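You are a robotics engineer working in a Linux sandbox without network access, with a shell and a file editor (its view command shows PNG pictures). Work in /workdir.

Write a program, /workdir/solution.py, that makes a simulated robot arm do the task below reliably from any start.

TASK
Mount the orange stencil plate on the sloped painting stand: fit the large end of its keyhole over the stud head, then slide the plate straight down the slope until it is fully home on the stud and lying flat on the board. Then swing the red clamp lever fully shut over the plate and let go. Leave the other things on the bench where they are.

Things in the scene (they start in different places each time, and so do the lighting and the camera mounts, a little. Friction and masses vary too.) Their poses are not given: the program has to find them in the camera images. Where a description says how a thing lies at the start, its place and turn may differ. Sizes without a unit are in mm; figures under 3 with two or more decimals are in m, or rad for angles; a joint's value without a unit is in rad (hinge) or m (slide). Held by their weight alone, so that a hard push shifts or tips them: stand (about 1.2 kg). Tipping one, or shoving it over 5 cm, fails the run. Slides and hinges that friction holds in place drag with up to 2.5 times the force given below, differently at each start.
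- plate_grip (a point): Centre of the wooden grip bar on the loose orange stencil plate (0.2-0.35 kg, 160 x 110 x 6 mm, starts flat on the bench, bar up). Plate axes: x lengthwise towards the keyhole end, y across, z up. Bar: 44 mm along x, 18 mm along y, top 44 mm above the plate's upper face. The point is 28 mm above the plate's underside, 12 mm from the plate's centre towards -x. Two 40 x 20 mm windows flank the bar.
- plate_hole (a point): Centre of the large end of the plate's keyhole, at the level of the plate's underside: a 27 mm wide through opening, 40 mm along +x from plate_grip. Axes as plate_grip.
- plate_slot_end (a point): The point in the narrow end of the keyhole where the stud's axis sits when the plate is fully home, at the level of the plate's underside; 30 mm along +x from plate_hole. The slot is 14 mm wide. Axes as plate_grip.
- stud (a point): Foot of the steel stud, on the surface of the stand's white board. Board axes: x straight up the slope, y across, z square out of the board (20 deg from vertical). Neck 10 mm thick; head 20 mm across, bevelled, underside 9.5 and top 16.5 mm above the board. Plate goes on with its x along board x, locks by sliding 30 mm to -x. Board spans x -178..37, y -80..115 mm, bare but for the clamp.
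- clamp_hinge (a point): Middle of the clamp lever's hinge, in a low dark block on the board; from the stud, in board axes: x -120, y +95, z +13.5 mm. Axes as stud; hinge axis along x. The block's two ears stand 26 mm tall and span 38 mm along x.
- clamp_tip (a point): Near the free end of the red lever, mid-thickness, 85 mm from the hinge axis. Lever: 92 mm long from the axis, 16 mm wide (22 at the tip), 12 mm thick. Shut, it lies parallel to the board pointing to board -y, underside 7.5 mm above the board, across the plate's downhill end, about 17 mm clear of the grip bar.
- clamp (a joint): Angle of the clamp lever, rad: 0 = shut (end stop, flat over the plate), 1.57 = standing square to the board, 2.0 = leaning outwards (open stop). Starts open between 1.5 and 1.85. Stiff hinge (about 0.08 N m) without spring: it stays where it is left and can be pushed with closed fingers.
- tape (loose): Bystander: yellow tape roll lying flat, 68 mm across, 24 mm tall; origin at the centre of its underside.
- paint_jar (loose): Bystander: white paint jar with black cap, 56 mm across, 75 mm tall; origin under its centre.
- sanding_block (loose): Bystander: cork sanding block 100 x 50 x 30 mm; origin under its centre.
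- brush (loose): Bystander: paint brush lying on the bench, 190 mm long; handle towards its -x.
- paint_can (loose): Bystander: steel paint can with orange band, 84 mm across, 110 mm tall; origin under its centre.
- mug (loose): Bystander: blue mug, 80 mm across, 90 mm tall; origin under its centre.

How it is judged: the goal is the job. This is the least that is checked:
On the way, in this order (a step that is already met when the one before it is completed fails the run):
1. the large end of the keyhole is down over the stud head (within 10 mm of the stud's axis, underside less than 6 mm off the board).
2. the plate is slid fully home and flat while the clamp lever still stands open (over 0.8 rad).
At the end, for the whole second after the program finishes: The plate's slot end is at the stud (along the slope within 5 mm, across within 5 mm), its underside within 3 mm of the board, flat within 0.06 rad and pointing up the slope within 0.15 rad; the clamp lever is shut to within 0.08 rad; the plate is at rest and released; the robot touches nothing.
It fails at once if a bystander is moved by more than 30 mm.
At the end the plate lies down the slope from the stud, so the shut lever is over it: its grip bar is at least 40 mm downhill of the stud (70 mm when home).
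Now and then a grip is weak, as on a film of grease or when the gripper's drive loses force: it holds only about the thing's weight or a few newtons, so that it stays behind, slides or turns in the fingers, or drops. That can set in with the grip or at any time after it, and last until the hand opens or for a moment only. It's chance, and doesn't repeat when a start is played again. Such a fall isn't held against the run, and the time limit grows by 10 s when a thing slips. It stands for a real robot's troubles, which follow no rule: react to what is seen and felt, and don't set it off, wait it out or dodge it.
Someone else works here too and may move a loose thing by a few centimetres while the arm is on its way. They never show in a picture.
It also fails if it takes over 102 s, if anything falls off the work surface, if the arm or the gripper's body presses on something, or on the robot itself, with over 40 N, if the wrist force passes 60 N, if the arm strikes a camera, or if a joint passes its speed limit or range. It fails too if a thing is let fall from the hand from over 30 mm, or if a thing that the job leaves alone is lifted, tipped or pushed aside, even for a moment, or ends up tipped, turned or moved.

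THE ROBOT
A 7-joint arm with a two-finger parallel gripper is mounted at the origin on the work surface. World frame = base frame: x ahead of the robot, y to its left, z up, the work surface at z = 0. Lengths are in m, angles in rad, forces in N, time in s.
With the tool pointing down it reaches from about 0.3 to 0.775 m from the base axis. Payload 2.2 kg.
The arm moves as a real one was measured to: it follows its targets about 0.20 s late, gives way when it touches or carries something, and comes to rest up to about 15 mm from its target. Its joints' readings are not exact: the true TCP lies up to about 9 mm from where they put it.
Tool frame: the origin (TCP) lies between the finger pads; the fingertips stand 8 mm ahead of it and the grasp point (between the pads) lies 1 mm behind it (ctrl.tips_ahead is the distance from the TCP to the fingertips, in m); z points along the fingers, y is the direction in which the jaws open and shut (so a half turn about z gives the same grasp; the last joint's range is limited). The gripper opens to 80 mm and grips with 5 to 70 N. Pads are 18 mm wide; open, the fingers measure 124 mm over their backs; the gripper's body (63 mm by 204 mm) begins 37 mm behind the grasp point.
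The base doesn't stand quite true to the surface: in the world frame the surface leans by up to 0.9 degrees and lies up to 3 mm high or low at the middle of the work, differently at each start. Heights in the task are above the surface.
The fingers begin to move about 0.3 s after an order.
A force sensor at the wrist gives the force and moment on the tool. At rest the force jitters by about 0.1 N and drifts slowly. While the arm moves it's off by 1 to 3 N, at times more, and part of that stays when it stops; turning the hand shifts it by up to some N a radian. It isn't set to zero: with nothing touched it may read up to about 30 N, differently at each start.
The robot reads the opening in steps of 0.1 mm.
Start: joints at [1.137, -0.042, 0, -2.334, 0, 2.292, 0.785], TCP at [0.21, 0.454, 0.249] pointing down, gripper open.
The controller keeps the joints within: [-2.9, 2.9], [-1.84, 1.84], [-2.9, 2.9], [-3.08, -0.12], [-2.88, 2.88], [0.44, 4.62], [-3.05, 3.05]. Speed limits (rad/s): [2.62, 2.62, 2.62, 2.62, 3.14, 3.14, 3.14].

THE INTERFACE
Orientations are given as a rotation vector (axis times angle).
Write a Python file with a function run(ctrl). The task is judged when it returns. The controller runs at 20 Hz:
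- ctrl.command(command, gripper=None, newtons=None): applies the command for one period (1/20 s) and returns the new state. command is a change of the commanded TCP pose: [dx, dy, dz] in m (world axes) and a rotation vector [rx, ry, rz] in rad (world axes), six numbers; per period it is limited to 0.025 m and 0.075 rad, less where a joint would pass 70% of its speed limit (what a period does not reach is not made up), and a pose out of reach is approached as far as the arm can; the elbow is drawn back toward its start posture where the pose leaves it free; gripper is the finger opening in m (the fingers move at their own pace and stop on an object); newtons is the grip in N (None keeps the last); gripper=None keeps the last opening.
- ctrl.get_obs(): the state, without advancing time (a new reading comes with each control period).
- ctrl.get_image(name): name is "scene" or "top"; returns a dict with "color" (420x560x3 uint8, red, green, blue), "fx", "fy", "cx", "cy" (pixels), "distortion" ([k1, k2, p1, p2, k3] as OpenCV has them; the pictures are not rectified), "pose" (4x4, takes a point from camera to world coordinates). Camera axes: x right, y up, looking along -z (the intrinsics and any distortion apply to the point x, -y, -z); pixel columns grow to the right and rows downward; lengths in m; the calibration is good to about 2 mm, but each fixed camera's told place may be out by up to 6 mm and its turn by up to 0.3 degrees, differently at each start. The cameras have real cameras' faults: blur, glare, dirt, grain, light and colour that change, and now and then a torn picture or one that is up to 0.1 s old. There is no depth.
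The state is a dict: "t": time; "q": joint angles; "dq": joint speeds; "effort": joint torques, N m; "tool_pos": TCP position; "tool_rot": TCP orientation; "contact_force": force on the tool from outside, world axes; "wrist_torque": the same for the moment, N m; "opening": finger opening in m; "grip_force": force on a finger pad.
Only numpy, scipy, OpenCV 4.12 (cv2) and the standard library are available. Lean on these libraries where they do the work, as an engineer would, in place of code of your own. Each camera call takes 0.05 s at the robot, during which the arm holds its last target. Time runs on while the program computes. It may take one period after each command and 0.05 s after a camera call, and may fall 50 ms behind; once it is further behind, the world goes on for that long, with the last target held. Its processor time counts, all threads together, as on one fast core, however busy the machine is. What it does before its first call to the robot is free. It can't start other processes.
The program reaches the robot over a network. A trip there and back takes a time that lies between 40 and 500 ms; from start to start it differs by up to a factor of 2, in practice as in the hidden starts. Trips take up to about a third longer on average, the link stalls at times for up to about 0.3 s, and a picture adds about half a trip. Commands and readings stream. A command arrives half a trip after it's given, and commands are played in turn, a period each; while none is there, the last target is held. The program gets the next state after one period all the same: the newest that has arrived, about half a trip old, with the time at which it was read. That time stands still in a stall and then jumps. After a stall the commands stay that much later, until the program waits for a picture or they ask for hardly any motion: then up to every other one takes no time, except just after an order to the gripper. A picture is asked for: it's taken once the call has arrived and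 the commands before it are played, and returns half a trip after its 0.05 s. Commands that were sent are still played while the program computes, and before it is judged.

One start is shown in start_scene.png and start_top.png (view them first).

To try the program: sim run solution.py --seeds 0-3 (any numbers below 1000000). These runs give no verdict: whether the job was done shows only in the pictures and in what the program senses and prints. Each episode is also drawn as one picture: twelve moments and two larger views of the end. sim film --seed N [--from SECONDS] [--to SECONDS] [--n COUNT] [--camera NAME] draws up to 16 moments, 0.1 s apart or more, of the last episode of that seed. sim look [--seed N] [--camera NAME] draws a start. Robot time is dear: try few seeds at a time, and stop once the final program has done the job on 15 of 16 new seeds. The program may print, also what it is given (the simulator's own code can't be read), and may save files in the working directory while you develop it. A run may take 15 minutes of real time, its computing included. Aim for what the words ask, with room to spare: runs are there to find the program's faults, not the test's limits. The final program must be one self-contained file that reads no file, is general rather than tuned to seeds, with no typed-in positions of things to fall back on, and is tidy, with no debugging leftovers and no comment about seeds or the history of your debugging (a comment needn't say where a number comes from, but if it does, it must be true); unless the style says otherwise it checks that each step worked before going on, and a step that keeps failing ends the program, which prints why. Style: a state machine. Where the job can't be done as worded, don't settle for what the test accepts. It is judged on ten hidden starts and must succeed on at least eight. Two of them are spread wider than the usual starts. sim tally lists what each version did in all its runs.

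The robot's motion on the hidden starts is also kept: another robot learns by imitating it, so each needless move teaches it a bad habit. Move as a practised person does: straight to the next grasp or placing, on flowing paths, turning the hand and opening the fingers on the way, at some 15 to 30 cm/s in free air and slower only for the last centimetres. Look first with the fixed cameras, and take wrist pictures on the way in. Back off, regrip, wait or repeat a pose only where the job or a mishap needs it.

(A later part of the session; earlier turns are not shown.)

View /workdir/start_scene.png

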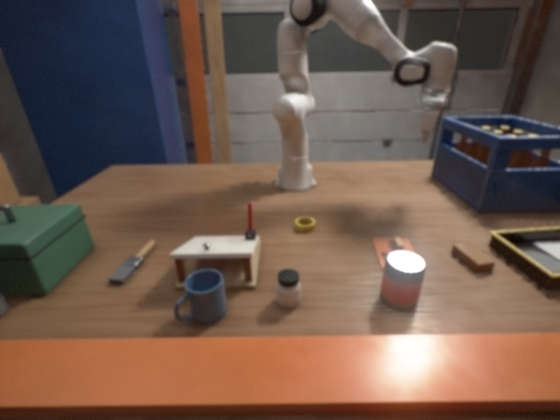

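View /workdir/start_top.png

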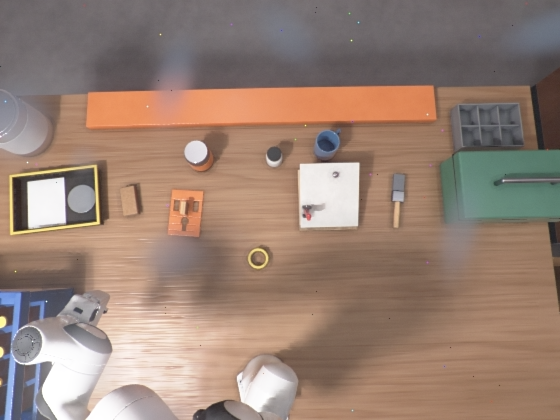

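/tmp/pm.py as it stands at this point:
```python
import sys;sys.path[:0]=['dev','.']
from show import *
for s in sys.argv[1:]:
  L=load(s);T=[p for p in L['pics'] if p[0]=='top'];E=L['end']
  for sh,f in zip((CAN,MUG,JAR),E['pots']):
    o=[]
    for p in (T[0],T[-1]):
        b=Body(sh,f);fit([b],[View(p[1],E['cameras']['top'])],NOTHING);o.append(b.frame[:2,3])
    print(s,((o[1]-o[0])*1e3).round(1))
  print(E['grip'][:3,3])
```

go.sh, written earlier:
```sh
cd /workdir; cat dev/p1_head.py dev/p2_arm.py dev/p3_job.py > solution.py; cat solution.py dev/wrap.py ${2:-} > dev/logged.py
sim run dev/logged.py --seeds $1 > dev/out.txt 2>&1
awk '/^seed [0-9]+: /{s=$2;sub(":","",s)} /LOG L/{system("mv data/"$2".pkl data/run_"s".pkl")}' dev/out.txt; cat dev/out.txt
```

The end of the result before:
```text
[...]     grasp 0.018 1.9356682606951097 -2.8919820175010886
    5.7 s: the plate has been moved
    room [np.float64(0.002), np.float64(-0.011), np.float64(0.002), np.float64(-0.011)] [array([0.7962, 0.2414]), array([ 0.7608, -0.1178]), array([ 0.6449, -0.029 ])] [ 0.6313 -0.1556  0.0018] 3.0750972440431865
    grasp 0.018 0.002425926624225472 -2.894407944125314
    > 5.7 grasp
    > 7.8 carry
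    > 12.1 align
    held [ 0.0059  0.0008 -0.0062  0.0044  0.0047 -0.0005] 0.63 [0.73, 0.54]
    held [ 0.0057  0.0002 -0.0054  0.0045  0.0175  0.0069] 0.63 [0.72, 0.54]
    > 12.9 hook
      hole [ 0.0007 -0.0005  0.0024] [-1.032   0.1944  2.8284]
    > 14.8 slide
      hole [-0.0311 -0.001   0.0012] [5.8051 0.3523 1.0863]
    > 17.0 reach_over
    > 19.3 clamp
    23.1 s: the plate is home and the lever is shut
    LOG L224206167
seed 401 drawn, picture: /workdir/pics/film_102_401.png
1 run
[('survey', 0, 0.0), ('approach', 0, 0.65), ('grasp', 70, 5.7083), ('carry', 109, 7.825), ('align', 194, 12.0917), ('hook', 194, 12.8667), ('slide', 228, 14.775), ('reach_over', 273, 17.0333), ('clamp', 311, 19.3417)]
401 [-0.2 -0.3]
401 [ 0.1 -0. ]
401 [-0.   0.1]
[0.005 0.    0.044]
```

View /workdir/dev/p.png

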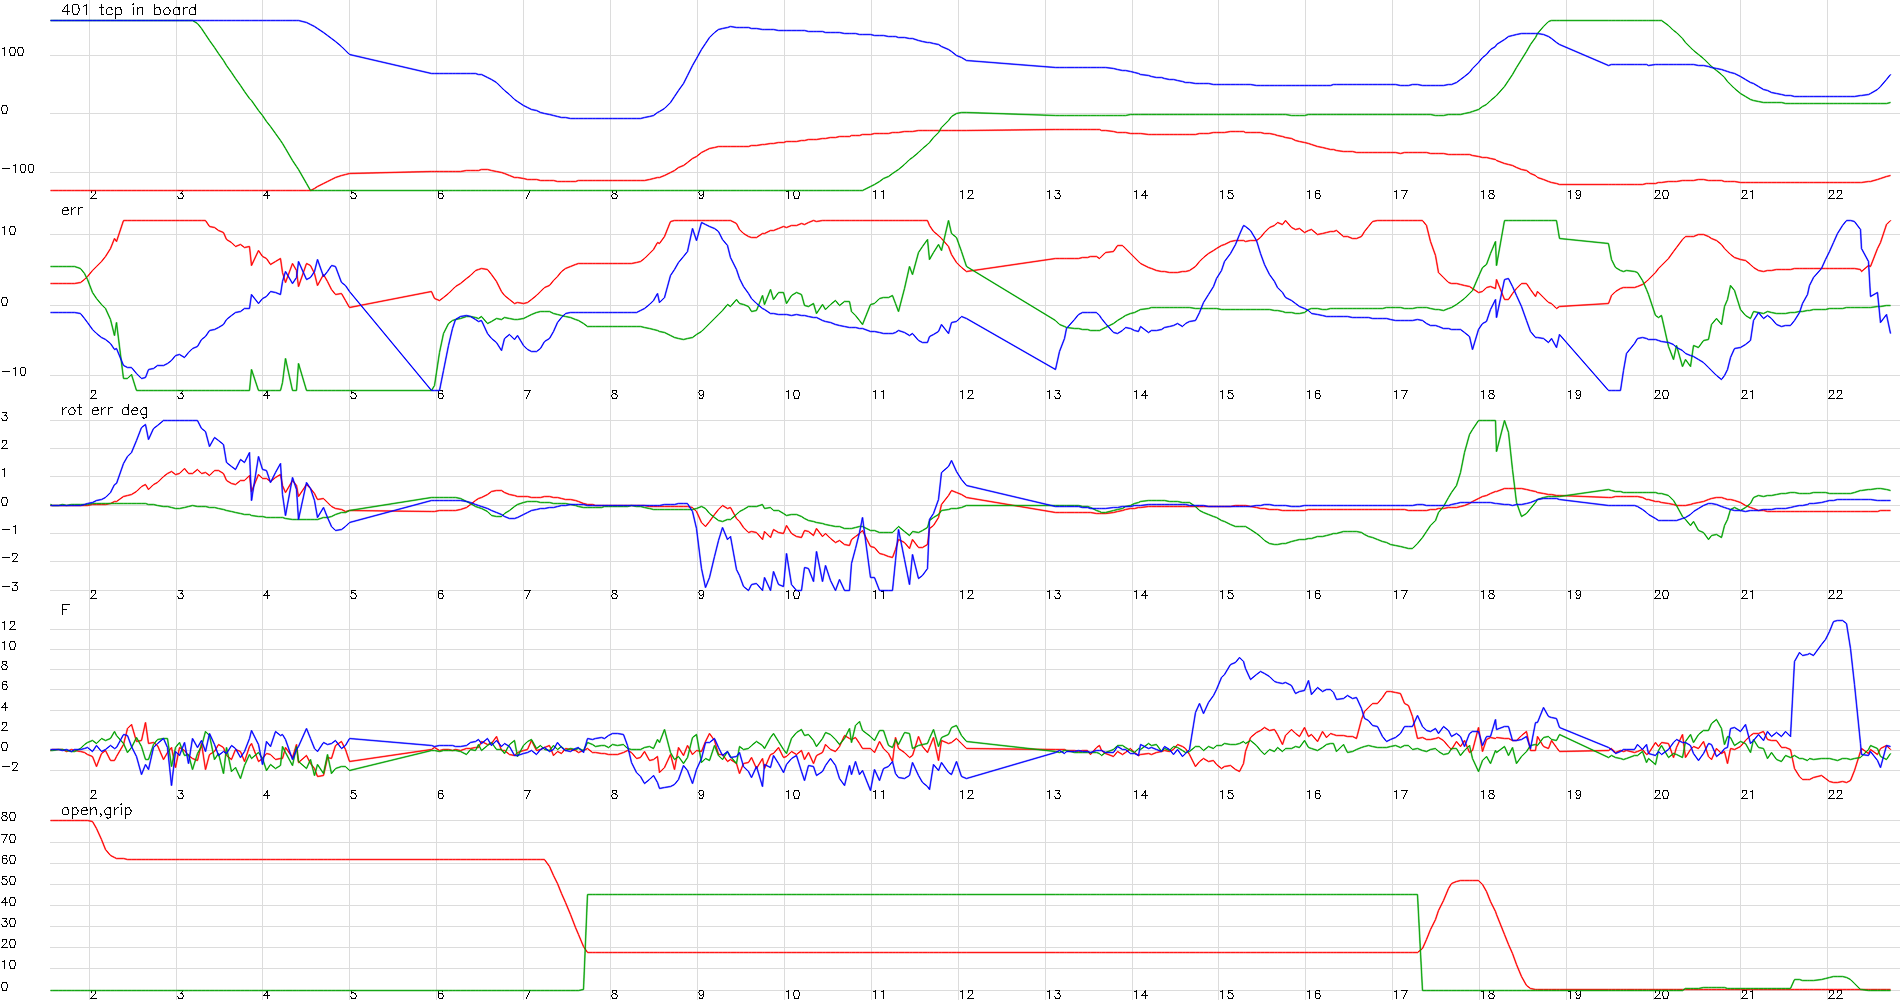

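```bash
cd /workdir && cat solution.py > dev/planonly.py && cat >> dev/planonly.py <<'E'

def run(ctrl):
    j = Job(ctrl)
    for k in range(5):
        j.visits['survey'] += 1
        if j.survey() == j.approach: break
    s = 'stand %s %.2f plate %s ' % (j.board.frame[:2, 3].round(2), heading(j.board.frame), j.plate.frame[:3, 3].round(3))
    try:
        first = j.plan_grasp()
        print(s, 'tries', k, 'ends' * (j.width > .03), 'z', j.grip[2, 3], 'room %.3f strain %.1f' % (j.room(j.grip), j.wrist_strain(j.grip, first, j.carry_spin)), 'spins %.1f %.1f' % (first, j.carry_spin))
    except Failure as f: print(s, 'FAIL')
E
sim run dev/planonly.py --seeds 600-631 | grep -v "peaks\|printed\|drawn" | paste - - | cut -c1-200
```

```text
seed 600: ran (3.32 s, 1.02 s of it while the program computed)	    stand [0.48 0.31] 0.19 plate [ 0.453 -0.186 -0.004]  tries 0  z 0.036 room 0.118 strain 0.0 spins 0.9 -1.8
seed 601: ran (2.99 s, 0.97 s of it while the program computed)	    stand [0.52 0.14] 0.15 plate [ 0.532 -0.276  0.003]  tries 0  z 0.036 room 0.188 strain 0.0 spins -0.5 2.6
seed 602: ran (2.79 s, 0.84 s of it while the program computed)	    stand [ 0.63 -0.1 ] 0.02 plate [ 0.623  0.157 -0.005]  tries 0  z 0.036 room 0.049 strain 0.0 spins 1.3 -2.4
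seed 603: ran (3.34 s, 0.97 s of it while the program computed)	    stand [ 0.58 -0.3 ] -0.05 plate [ 0.59   0.159 -0.003]  tries 0  z 0.036 room 0.045 strain 0.0 spins 0.4 -1.6
seed 604: ran (3.21 s, 0.92 s of it while the program computed)	    stand [0.52 0.17] -0.13 plate [ 0.661 -0.121  0.004]  tries 0  z 0.036 room 0.051 strain 0.0 spins 0.1 1.8
seed 605: ran (2.94 s, 0.88 s of it while the program computed)	    stand [ 0.54 -0.34] 0.01 plate [ 0.576  0.279 -0.001]  tries 0  z 0.036 room 0.145 strain 0.0 spins -1.9 0.7
seed 606: ran (2.98 s, 0.87 s of it while the program computed)	    stand [ 0.57 -0.15] -0.02 plate [0.484 0.243 0.002]  tries 0  z 0.036 room 0.150 strain 0.0 spins -0.5 -0.6
seed 607: ran (3.07 s, 1.02 s of it while the program computed)	    stand [0.5  0.33] -0.25 plate [ 0.619 -0.213 -0.003]  tries 0  z 0.036 room 0.014 strain 0.0 spins 0.6 -2.0
seed 608: ran (2.83 s, 0.83 s of it while the program computed)	    stand [ 0.65 -0.18] -0.04 plate [0.565 0.167 0.005]  tries 0  z 0.036 room 0.035 strain 0.0 spins -0.2 2.2
seed 609: ran (3.13 s, 0.75 s of it while the program computed)	    stand [0.63 0.08] -0.02 plate [ 0.504 -0.251  0.006]  tries 0  z 0.036 room 0.146 strain 0.0 spins -1.5 0.3
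seed 610: ran (2.91 s, 0.88 s of it while the program computed)	    stand [0.67 0.09] -0.22 plate [ 0.489 -0.31   0.006]  tries 0  z 0.036 room 0.159 strain 0.0 spins 1.4 -2.8
seed 611: ran (3.2 s, 0.86 s of it while the program computed)	    stand [0.49 0.29] -0.23 plate [ 0.507 -0.257 -0.002]  tries 0  z 0.036 room 0.099 strain 0.0 spins 0.4 1.3
seed 612: ran (2.8 s, 0.67 s of it while the program computed)	    stand [ 0.49 -0.31] -0.14 plate [0.479 0.138 0.003]  tries 0  z 0.036 room 0.143 strain 0.0 spins 2.6 -3.9
seed 613: ran (2.98 s, 0.89 s of it while the program computed)	    stand [ 0.64 -0.23] -0.02 plate [ 0.654  0.232 -0.001]  tries 0  z 0.036 room 0.075 strain 0.0 spins 1.2 -2.4
seed 614: ran (2.62 s, 0.67 s of it while the program computed)	    stand [ 0.59 -0.28] 0.19 plate [0.553 0.28  0.004]  tries 0  z 0.036 room 0.145 strain 0.0 spins 2.3 -3.2
seed 615: ran (2.65 s, 0.72 s of it while the program computed)	    stand [0.53 0.19] -0.09 plate [ 0.443 -0.254 -0.   ]  tries 0  z 0.036 room 0.157 strain 0.0 spins -0.2 -1.0
seed 616: ran (3.03 s, 0.72 s of it while the program computed)	    stand [0.55 0.22] -0.09 plate [ 0.625 -0.181  0.003]  tries 0 ends z 0.038 room 0.059 strain 0.0 spins -3.5 3.8
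seed 617: ran (2.89 s, 0.85 s of it while the program computed)	    stand [ 0.66 -0.21] 0.17 plate [0.553 0.331 0.007]  tries 0  z 0.036 room 0.185 strain 0.0 spins -1.8 0.8
seed 618: ran (3.41 s, 0.88 s of it while the program computed)	    stand [ 0.63 -0.24] 0.04 plate [0.532 0.261 0.005]  tries 0  z 0.036 room 0.108 strain 0.0 spins -2.7 1.6
seed 619: ran (2.71 s, 0.76 s of it while the program computed)	    stand [0.68 0.12] -0.08 plate [ 0.556 -0.302  0.   ]  tries 0  z 0.036 room 0.104 strain 0.0 spins -1.0 -0.2
seed 620: ran (3.23 s, 0.93 s of it while the program computed)	    stand [0.57 0.31] -0.22 plate [ 0.524 -0.279 -0.005]  tries 0  z 0.036 room 0.140 strain 0.0 spins -1.1 -0.3
seed 621: ran (2.83 s, 0.78 s of it while the program computed)	    stand [0.58 0.11] -0.06 plate [ 0.429 -0.186 -0.   ]  tries 0  z 0.036 room 0.153 strain 0.0 spins 0.7 -1.9
seed 622: ran (3.17 s, 0.82 s of it while the program computed)	    stand [0.67 0.09] 0.24 plate [ 0.595 -0.257 -0.001]  tries 0  z 0.036 room 0.038 strain 0.0 spins 0.3 1.9
seed 623: ran (3.0 s, 0.9 s of it while the program computed)	    stand [0.65 0.3 ] 0.18 plate [ 0.406 -0.272 -0.006]  tries 0  z 0.036 room 0.274 strain 0.0 spins -0.5 2.7
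seed 624: ran (3.01 s, 0.69 s of it while the program computed)	    stand [ 0.57 -0.28] 0.13 plate [ 0.603  0.153 -0.002]  tries 0  z 0.036 room 0.069 strain 0.0 spins 1.6 -2.6
seed 625: ran (3.08 s, 0.81 s of it while the program computed)	    stand [0.56 0.23] 0.19 plate [ 0.502 -0.206 -0.005]  tries 0  z 0.036 room 0.151 strain 0.0 spins -0.1 2.3
seed 626: ran (2.66 s, 0.72 s of it while the program computed)	    stand [ 0.48 -0.34] 0.17 plate [0.621 0.169 0.004]  tries 0  z 0.036 room 0.025 strain 0.0 spins -1.9 0.9
seed 627: ran (2.96 s, 0.68 s of it while the program computed)	    stand [ 0.57 -0.29] 0.06 plate [ 0.419  0.228 -0.003]  tries 0  z 0.036 room 0.178 strain 0.0 spins 1.0 -2.0
seed 628: ran (3.04 s, 0.87 s of it while the program computed)	    stand [ 0.58 -0.22] -0.07 plate [0.59  0.297 0.004]  tries 0  z 0.036 room 0.080 strain 0.0 spins -0.8 2.7
seed 629: ran (3.15 s, 0.78 s of it while the program computed)	    stand [0.54 0.2 ] 0.17 plate [ 0.425 -0.1    0.001]  tries 0  z 0.036 room 0.107 strain 0.0 spins 1.3 0.9
seed 630: ran (2.99 s, 0.62 s of it while the program computed)	    stand [ 0.6  -0.16] 0.12 plate [ 0.545  0.298 -0.001]  tries 0  z 0.036 room 0.025 strain 0.9 spins -2.9 1.9
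seed 631: ran (2.81 s, 0.7 s of it while the program computed)	    stand [ 0.64 -0.26] 0.15 plate [0.543 0.297 0.005]  tries 0  z 0.036 room 0.124 strain 0.6 spins -2.9 1.9
32 run
```

```bash
cd /workdir && bash dev/go.sh 616 dev/inj_p.py; bash dev/go.sh 607 dev/inj_p.py; python /tmp/pm.py 616 607
```

```text
seed 616: ran (27.44 s, 1.19 s of it while the program computed)
  peaks (forces smoothed over 0.04 s; joint_speed as a share of its limit): {'wrist_N': 18.93, 'joint_speed': 0.33}; upsets: ['plate was moved 30 mm at 5.5 s']
  printed:
    > 0.0 survey
    > 0.8 approach
    room [np.float64(0.011), np.float64(0.059), np.float64(0.011), np.float64(0.059)] [array([0.7532, 0.113 ]), array([ 0.7681, -0.1371]), array([ 0.6704, -0.0335])] [ 0.6253 -0.181   0.0025] 2.3521860461507256
    grasp 0.044 -3.4971938116400185 3.838756598541121
    7.1 s: the plate has been moved
    > 7.1 grasp
    > 9.2 carry
    > 14.0 align
    held [ 0.0046 -0.0003 -0.0109 -0.0019 -0.0034 -0.0027] 0.59 [0.67, 0.51]
    held [ 0.0046 -0.0003 -0.0108 -0.0019 -0.0027 -0.0027] 0.59 [0.67, 0.51]
    > 15.1 hook
      hole [ 0.0001 -0.0007  0.0014] [-0.9976 -0.4513  2.8644]
    > 17.1 slide
      hole [-0.0323  0.0013  0.0017] [5.1968 1.2533 0.3664]
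    > 19.4 reach_over
    > 21.9 clamp
    26.0 s: the plate is home and the lever is shut
    LOG L224313304
seed 616 drawn, picture: /workdir/pics/film_135_616.png
1 run
seed 607: ran (28.23 s, 1.4 s of it while the program computed)
  peaks (forces smoothed over 0.04 s; joint_speed as a share of its limit): {'wrist_N': 18.78, 'joint_speed': 0.5}; upsets: ['plate was moved 21 mm at 4.3 s']
  printed:
    > 0.0 survey
    > 0.6 approach
    room [np.float64(0.014), np.float64(0.084), np.float64(0.014), np.float64(0.084)] [array([0.7613, 0.1784]), array([ 0.7713, -0.1718]), array([ 0.7624, -0.0333])] [ 0.619  -0.2125 -0.0025] 1.7673721514311809
    grasp 0.018 0.6303715649494896 -2.0142164105923603
    5.8 s: the plate has been moved
    room [np.float64(-0.005), np.float64(0.06), np.float64(-0.005), np.float64(0.06)] [array([0.7613, 0.1784]), array([ 0.7713, -0.1718]), array([ 0.7624, -0.0333])] [ 0.6418 -0.2061 -0.0014] 1.7714223133088454
    grasp 0.044 1.5748464886856928 -2.018266572470025
    > 5.8 approach
    room [np.float64(-0.005), np.float64(0.06), np.float64(-0.005), np.float64(0.06)] [array([0.7613, 0.1784]), array([ 0.7713, -0.1718]), array([ 0.7624, -0.0333])] [ 0.6418 -0.2061 -0.0014] 1.7714223133088454
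    grasp 0.044 1.5748464886856928 -2.018266572470025
    > 9.3 grasp
    > 11.3 carry
    > 15.4 align
    held [-0.0072  0.0074 -0.0013 -0.0017  0.0171 -0.0077] 0.49 [0.76, 0.34]
    held [-0.0082  0.0066  0.0008  0.0008  0.0732  0.0119] 0.5 [0.76, 0.34]
    > 16.2 hook
      hole [ 0.0004  0.0002 -0.0043] [-0.5644 -1.1231  2.5323]
    > 18.3 slide
      hole [-0.0314  0.0023 -0.0043] [4.9737 1.1877 2.3298]
    > 20.3 reach_over
    > 22.7 clamp
    26.8 s: the plate is home and the lever is shut
    LOG L224345456
seed 607 drawn, picture: /workdir/pics/film_136_607.png
1 run
616 [ 0.1 -0.2]
616 [-0.   0.1]
616 [ 0.  -0.1]
[0.    0.    0.038]
607 [0.3 0.8]
607 [ 0.1 -0.2]
607 [ 0.3 -0.1]
[0.    0.    0.038]
```

```bash
cd /workdir && cat dev/p1_head.py dev/p2_arm.py dev/p3_job.py | cmp - solution.py; md5sum solution.py; sim run solution.py --seeds 700-707
```

```text
a3f500c36746496244d04d3b93a1a980  solution.py
seed 700: ran (24.65 s, 1.18 s of it while the program computed)
  peaks (forces smoothed over 0.04 s; joint_speed as a share of its limit): {'wrist_N': 11.99, 'joint_speed': 0.49}; upsets: ['plate was moved 31 mm at 3.5 s']
  printed:
    5.4 s: the plate has been moved
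    23.2 s: the plate is home and the lever is shut
seed 701: ran (22.77 s, 1.09 s of it while the program computed)
  peaks (forces smoothed over 0.04 s; joint_speed as a share of its limit): {'wrist_N': 11.71, 'joint_speed': 0.31}; upsets: ['plate was moved 23 mm at 3.0 s']
  printed:
    4.5 s: the plate has been moved
    21.3 s: the plate is home and the lever is shut
seed 702: ran (26.34 s, 1.32 s of it while the program computed)
  peaks (forces smoothed over 0.04 s; joint_speed as a share of its limit): {'wrist_N': 15.64, 'joint_speed': 0.33}
  printed:
    24.9 s: the plate is home and the lever is shut
seed 703: ran (25.15 s, 1.2 s of it while the program computed)
  peaks (forces smoothed over 0.04 s; joint_speed as a share of its limit): {'wrist_N': 13.09, 'joint_speed': 0.49}
  printed:
    23.7 s: the plate is home and the lever is shut
seed 704: ran (22.67 s, 0.97 s of it while the program computed)
  peaks (forces smoothed over 0.04 s; joint_speed as a share of its limit): {'wrist_N': 15.63, 'joint_speed': 0.31}; upsets: ['plate was moved 15 mm at 2.7 s']
  printed:
    4.2 s: the plate has been moved
    21.3 s: the plate is home and the lever is shut
seed 705: ran (23.36 s, 1.08 s of it while the program computed)
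  peaks (forces smoothed over 0.04 s; joint_speed as a share of its limit): {'wrist_N': 12.85, 'joint_speed': 0.35}; upsets: ['plate was moved 32 mm at 3.7 s']
  printed:
    5.3 s: the plate has been moved
    21.9 s: the plate is home and the lever is shut
seed 706: ran (23.85 s, 0.97 s of it while the program computed)
  peaks (forces smoothed over 0.04 s; joint_speed as a share of its limit): {'wrist_N': 12.0, 'joint_speed': 0.35}
  printed:
    22.4 s: the plate is home and the lever is shut
seed 707: ran (22.79 s, 1.14 s of it while the program computed)
  peaks (forces smoothed over 0.04 s; joint_speed as a share of its limit): {'wrist_N': 12.47, 'joint_speed': 0.5}
  printed:
    21.4 s: the plate is home and the lever is shut
seed 700 drawn, picture: /workdir/pics/film_144_700.png
seed 701 drawn, picture: /workdir/pics/film_144_701.png
seed 702 drawn, picture: /workdir/pics/film_144_702.png
seed 703 drawn, picture: /workdir/pics/film_144_703.png
seed 704 drawn, picture: /workdir/pics/film_144_704.png
seed 705 drawn, picture: /workdir/pics/film_144_705.png
seed 706 drawn, picture: /workdir/pics/film_144_706.png
seed 707 drawn, picture: /workdir/pics/film_144_707.png
8 run
```

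```bash
cd /workdir && sim run solution.py --seeds 708-715
```

```text
seed 708: ran (23.42 s, 1.24 s of it while the program computed)
  peaks (forces smoothed over 0.04 s; joint_speed as a share of its limit): {'wrist_N': 18.67, 'joint_speed': 0.49}
  printed:
    22.0 s: the plate is home and the lever is shut
seed 709: ran (24.71 s, 1.1 s of it while the program computed)
  peaks (forces smoothed over 0.04 s; joint_speed as a share of its limit): {'wrist_N': 12.97, 'joint_speed': 0.33}; upsets: ['plate was moved 29 mm at 4.3 s']
  printed:
    5.6 s: the plate has been moved
    23.3 s: the plate is home and the lever is shut
seed 710: ran (25.97 s, 1.19 s of it while the program computed)
  peaks (forces smoothed over 0.04 s; joint_speed as a share of its limit): {'wrist_N': 16.73, 'joint_speed': 0.52}
  printed:
    24.5 s: the plate is home and the lever is shut
seed 711: ran (23.39 s, 1.3 s of it while the program computed)
  peaks (forces smoothed over 0.04 s; joint_speed as a share of its limit): {'wrist_N': 19.32, 'joint_speed': 0.35}; upsets: ['plate was moved 17 mm at 4.0 s']
  printed:
    5.6 s: the plate has been moved
    22.0 s: the plate is home and the lever is shut
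seed 712: ran (23.32 s, 1.03 s of it while the program computed)
  peaks (forces smoothed over 0.04 s; joint_speed as a share of its limit): {'wrist_N': 16.5, 'joint_speed': 0.42}; upsets: ['plate was moved 18 mm at 3.3 s']
  printed:
    4.5 s: the plate has been moved
    21.9 s: the plate is home and the lever is shut
seed 713: ran (25.65 s, 1.28 s of it while the program computed)
  peaks (forces smoothed over 0.04 s; joint_speed as a share of its limit): {'wrist_N': 15.8, 'joint_speed': 0.51}; upsets: ['plate was moved 25 mm at 3.4 s']
  printed:
    4.5 s: the plate has been moved
    24.2 s: the plate is home and the lever is shut
seed 714: ran (24.73 s, 1.34 s of it while the program computed)
  peaks (forces smoothed over 0.04 s; joint_speed as a share of its limit): {'wrist_N': 15.32, 'joint_speed': 0.5}
  printed:
    12.0 s: the plate in the hand is not clear in the pictures
    23.3 s: the plate is home and the lever is shut
seed 715: ran (26.28 s, 1.37 s of it while the program computed)
  peaks (forces smoothed over 0.04 s; joint_speed as a share of its limit): {'wrist_N': 16.77, 'joint_speed': 0.5}; upsets: ['plate was moved 33 mm at 3.7 s']
  printed:
    5.2 s: the plate has been moved
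    24.8 s: the plate is home and the lever is shut
seed 708 drawn, picture: /workdir/pics/film_152_708.png
seed 709 drawn, picture: /workdir/pics/film_152_709.png
seed 710 drawn, picture: /workdir/pics/film_152_710.png
seed 711 drawn, picture: /workdir/pics/film_152_711.png
seed 712 drawn, picture: /workdir/pics/film_152_712.png
seed 713 drawn, picture: /workdir/pics/film_152_713.png
seed 714 drawn, picture: /workdir/pics/film_152_714.png
seed 715 drawn, picture: /workdir/pics/film_152_715.png
8 run
```

```bash
cd /workdir && python - <<'E'
import cv2,numpy as np,glob
A,D=[],[]
for s in range(700,716):
    im=cv2.imread(glob.glob(f'pics/film_*_{s}.png')[0]);top,sc=im[675:,:600],im[675:,600:]
    g=cv2.resize(sc,(300,225),interpolation=cv2.INTER_AREA);first=im[:225,:300];last=im[450:675,900:1200]
    # the stand is on the side where the hand ends
    d=cv2.absdiff(cv2.GaussianBlur(first,(0,0),1),cv2.GaussianBlur(last,(0,0),1)).max(2)
    left=d[20:100,40:135].sum()>d[20:100,165:200].sum()*2.2
    x=130 if left else 310
    c=cv2.resize(sc[165:300,x:x+210],None,fx=2.2,fy=2.2,interpolation=cv2.INTER_CUBIC);cv2.putText(c,str(s),(4,20),0,.7,(0,255,0),2);A.append(c)
    e=cv2.resize(np.clip(128+2*(last.astype(int)-first),0,255).astype(np.uint8)[80:190],None,fx=1.55,fy=1.55);cv2.putText(e,str(s),(4,16),0,.6,(0,0,255),2);D.append(e)
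T=lambda L:np.vstack([np.hstack(L[i:i+4]) for i in range(0,16,4)])
cv2.imwrite('dev/q.png',T(A));cv2.imwrite('dev/z.png',T(D))
E
sim tally | tail -30
```

View /workdir/dev/q.png

View /workdir/dev/z.png

```text
versions 1-16: 63 runs
version 17, solution.py: 4 runs, on seeds 100-103; peak wrist force 20 N, highest fall 0 mm, largest shift of a thing to be left alone 0 mm
version 18, dev/logged.py: 1 runs, on seeds 103; peak wrist force 14 N, highest fall 0 mm, largest shift of a thing to be left alone 0 mm
version 19, dev/logged.py: 3 runs, on seeds 103,203-204; peak wrist force 18 N, highest fall 0 mm, largest shift of a thing to be left alone 0 mm
version 20, solution.py: 8 runs, on seeds 200-207; peak wrist force 42 N, highest fall 1 mm, largest shift of a thing to be left alone 0 mm
version 21, dev/logged.py: 3 runs, on seeds 203-204,301; peak wrist force 13 N, highest fall 0 mm, largest shift of a thing to be left alone 0 mm
version 22, solution.py: 8 runs, on seeds 300-307; peak wrist force 19 N, highest fall 0 mm, largest shift of a thing to be left alone 0 mm
version 23, dev/logged.py: 2 runs, on seeds 103,301; peak wrist force 13 N, highest fall 0 mm, largest shift of a thing to be left alone 0 mm
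version 24, solution.py: 8 runs, on seeds 400-407; peak wrist force 17 N, highest fall 2 mm, largest shift of a thing to be left alone 0 mm
version 25, dev/logged.py: 1 runs, on seeds 401; peak wrist force 0 N, highest fall 0 mm, largest shift of a thing to be left alone 0 mm
version 26, dev/logged.py: 3 runs, on seeds 401,607,616; peak wrist force 19 N, highest fall 0 mm, largest shift of a thing to be left alone 0 mm
version 27, dev/planonly.py: 32 runs, on seeds 600-631; peak wrist force 0 N, highest fall 0 mm, largest shift of a thing to be left alone 0 mm
version 28, solution.py as it stands: 16 runs, on seeds 700-715; peak wrist force 19 N, highest fall 0 mm, largest shift of a thing to be left alone 0 mm
```

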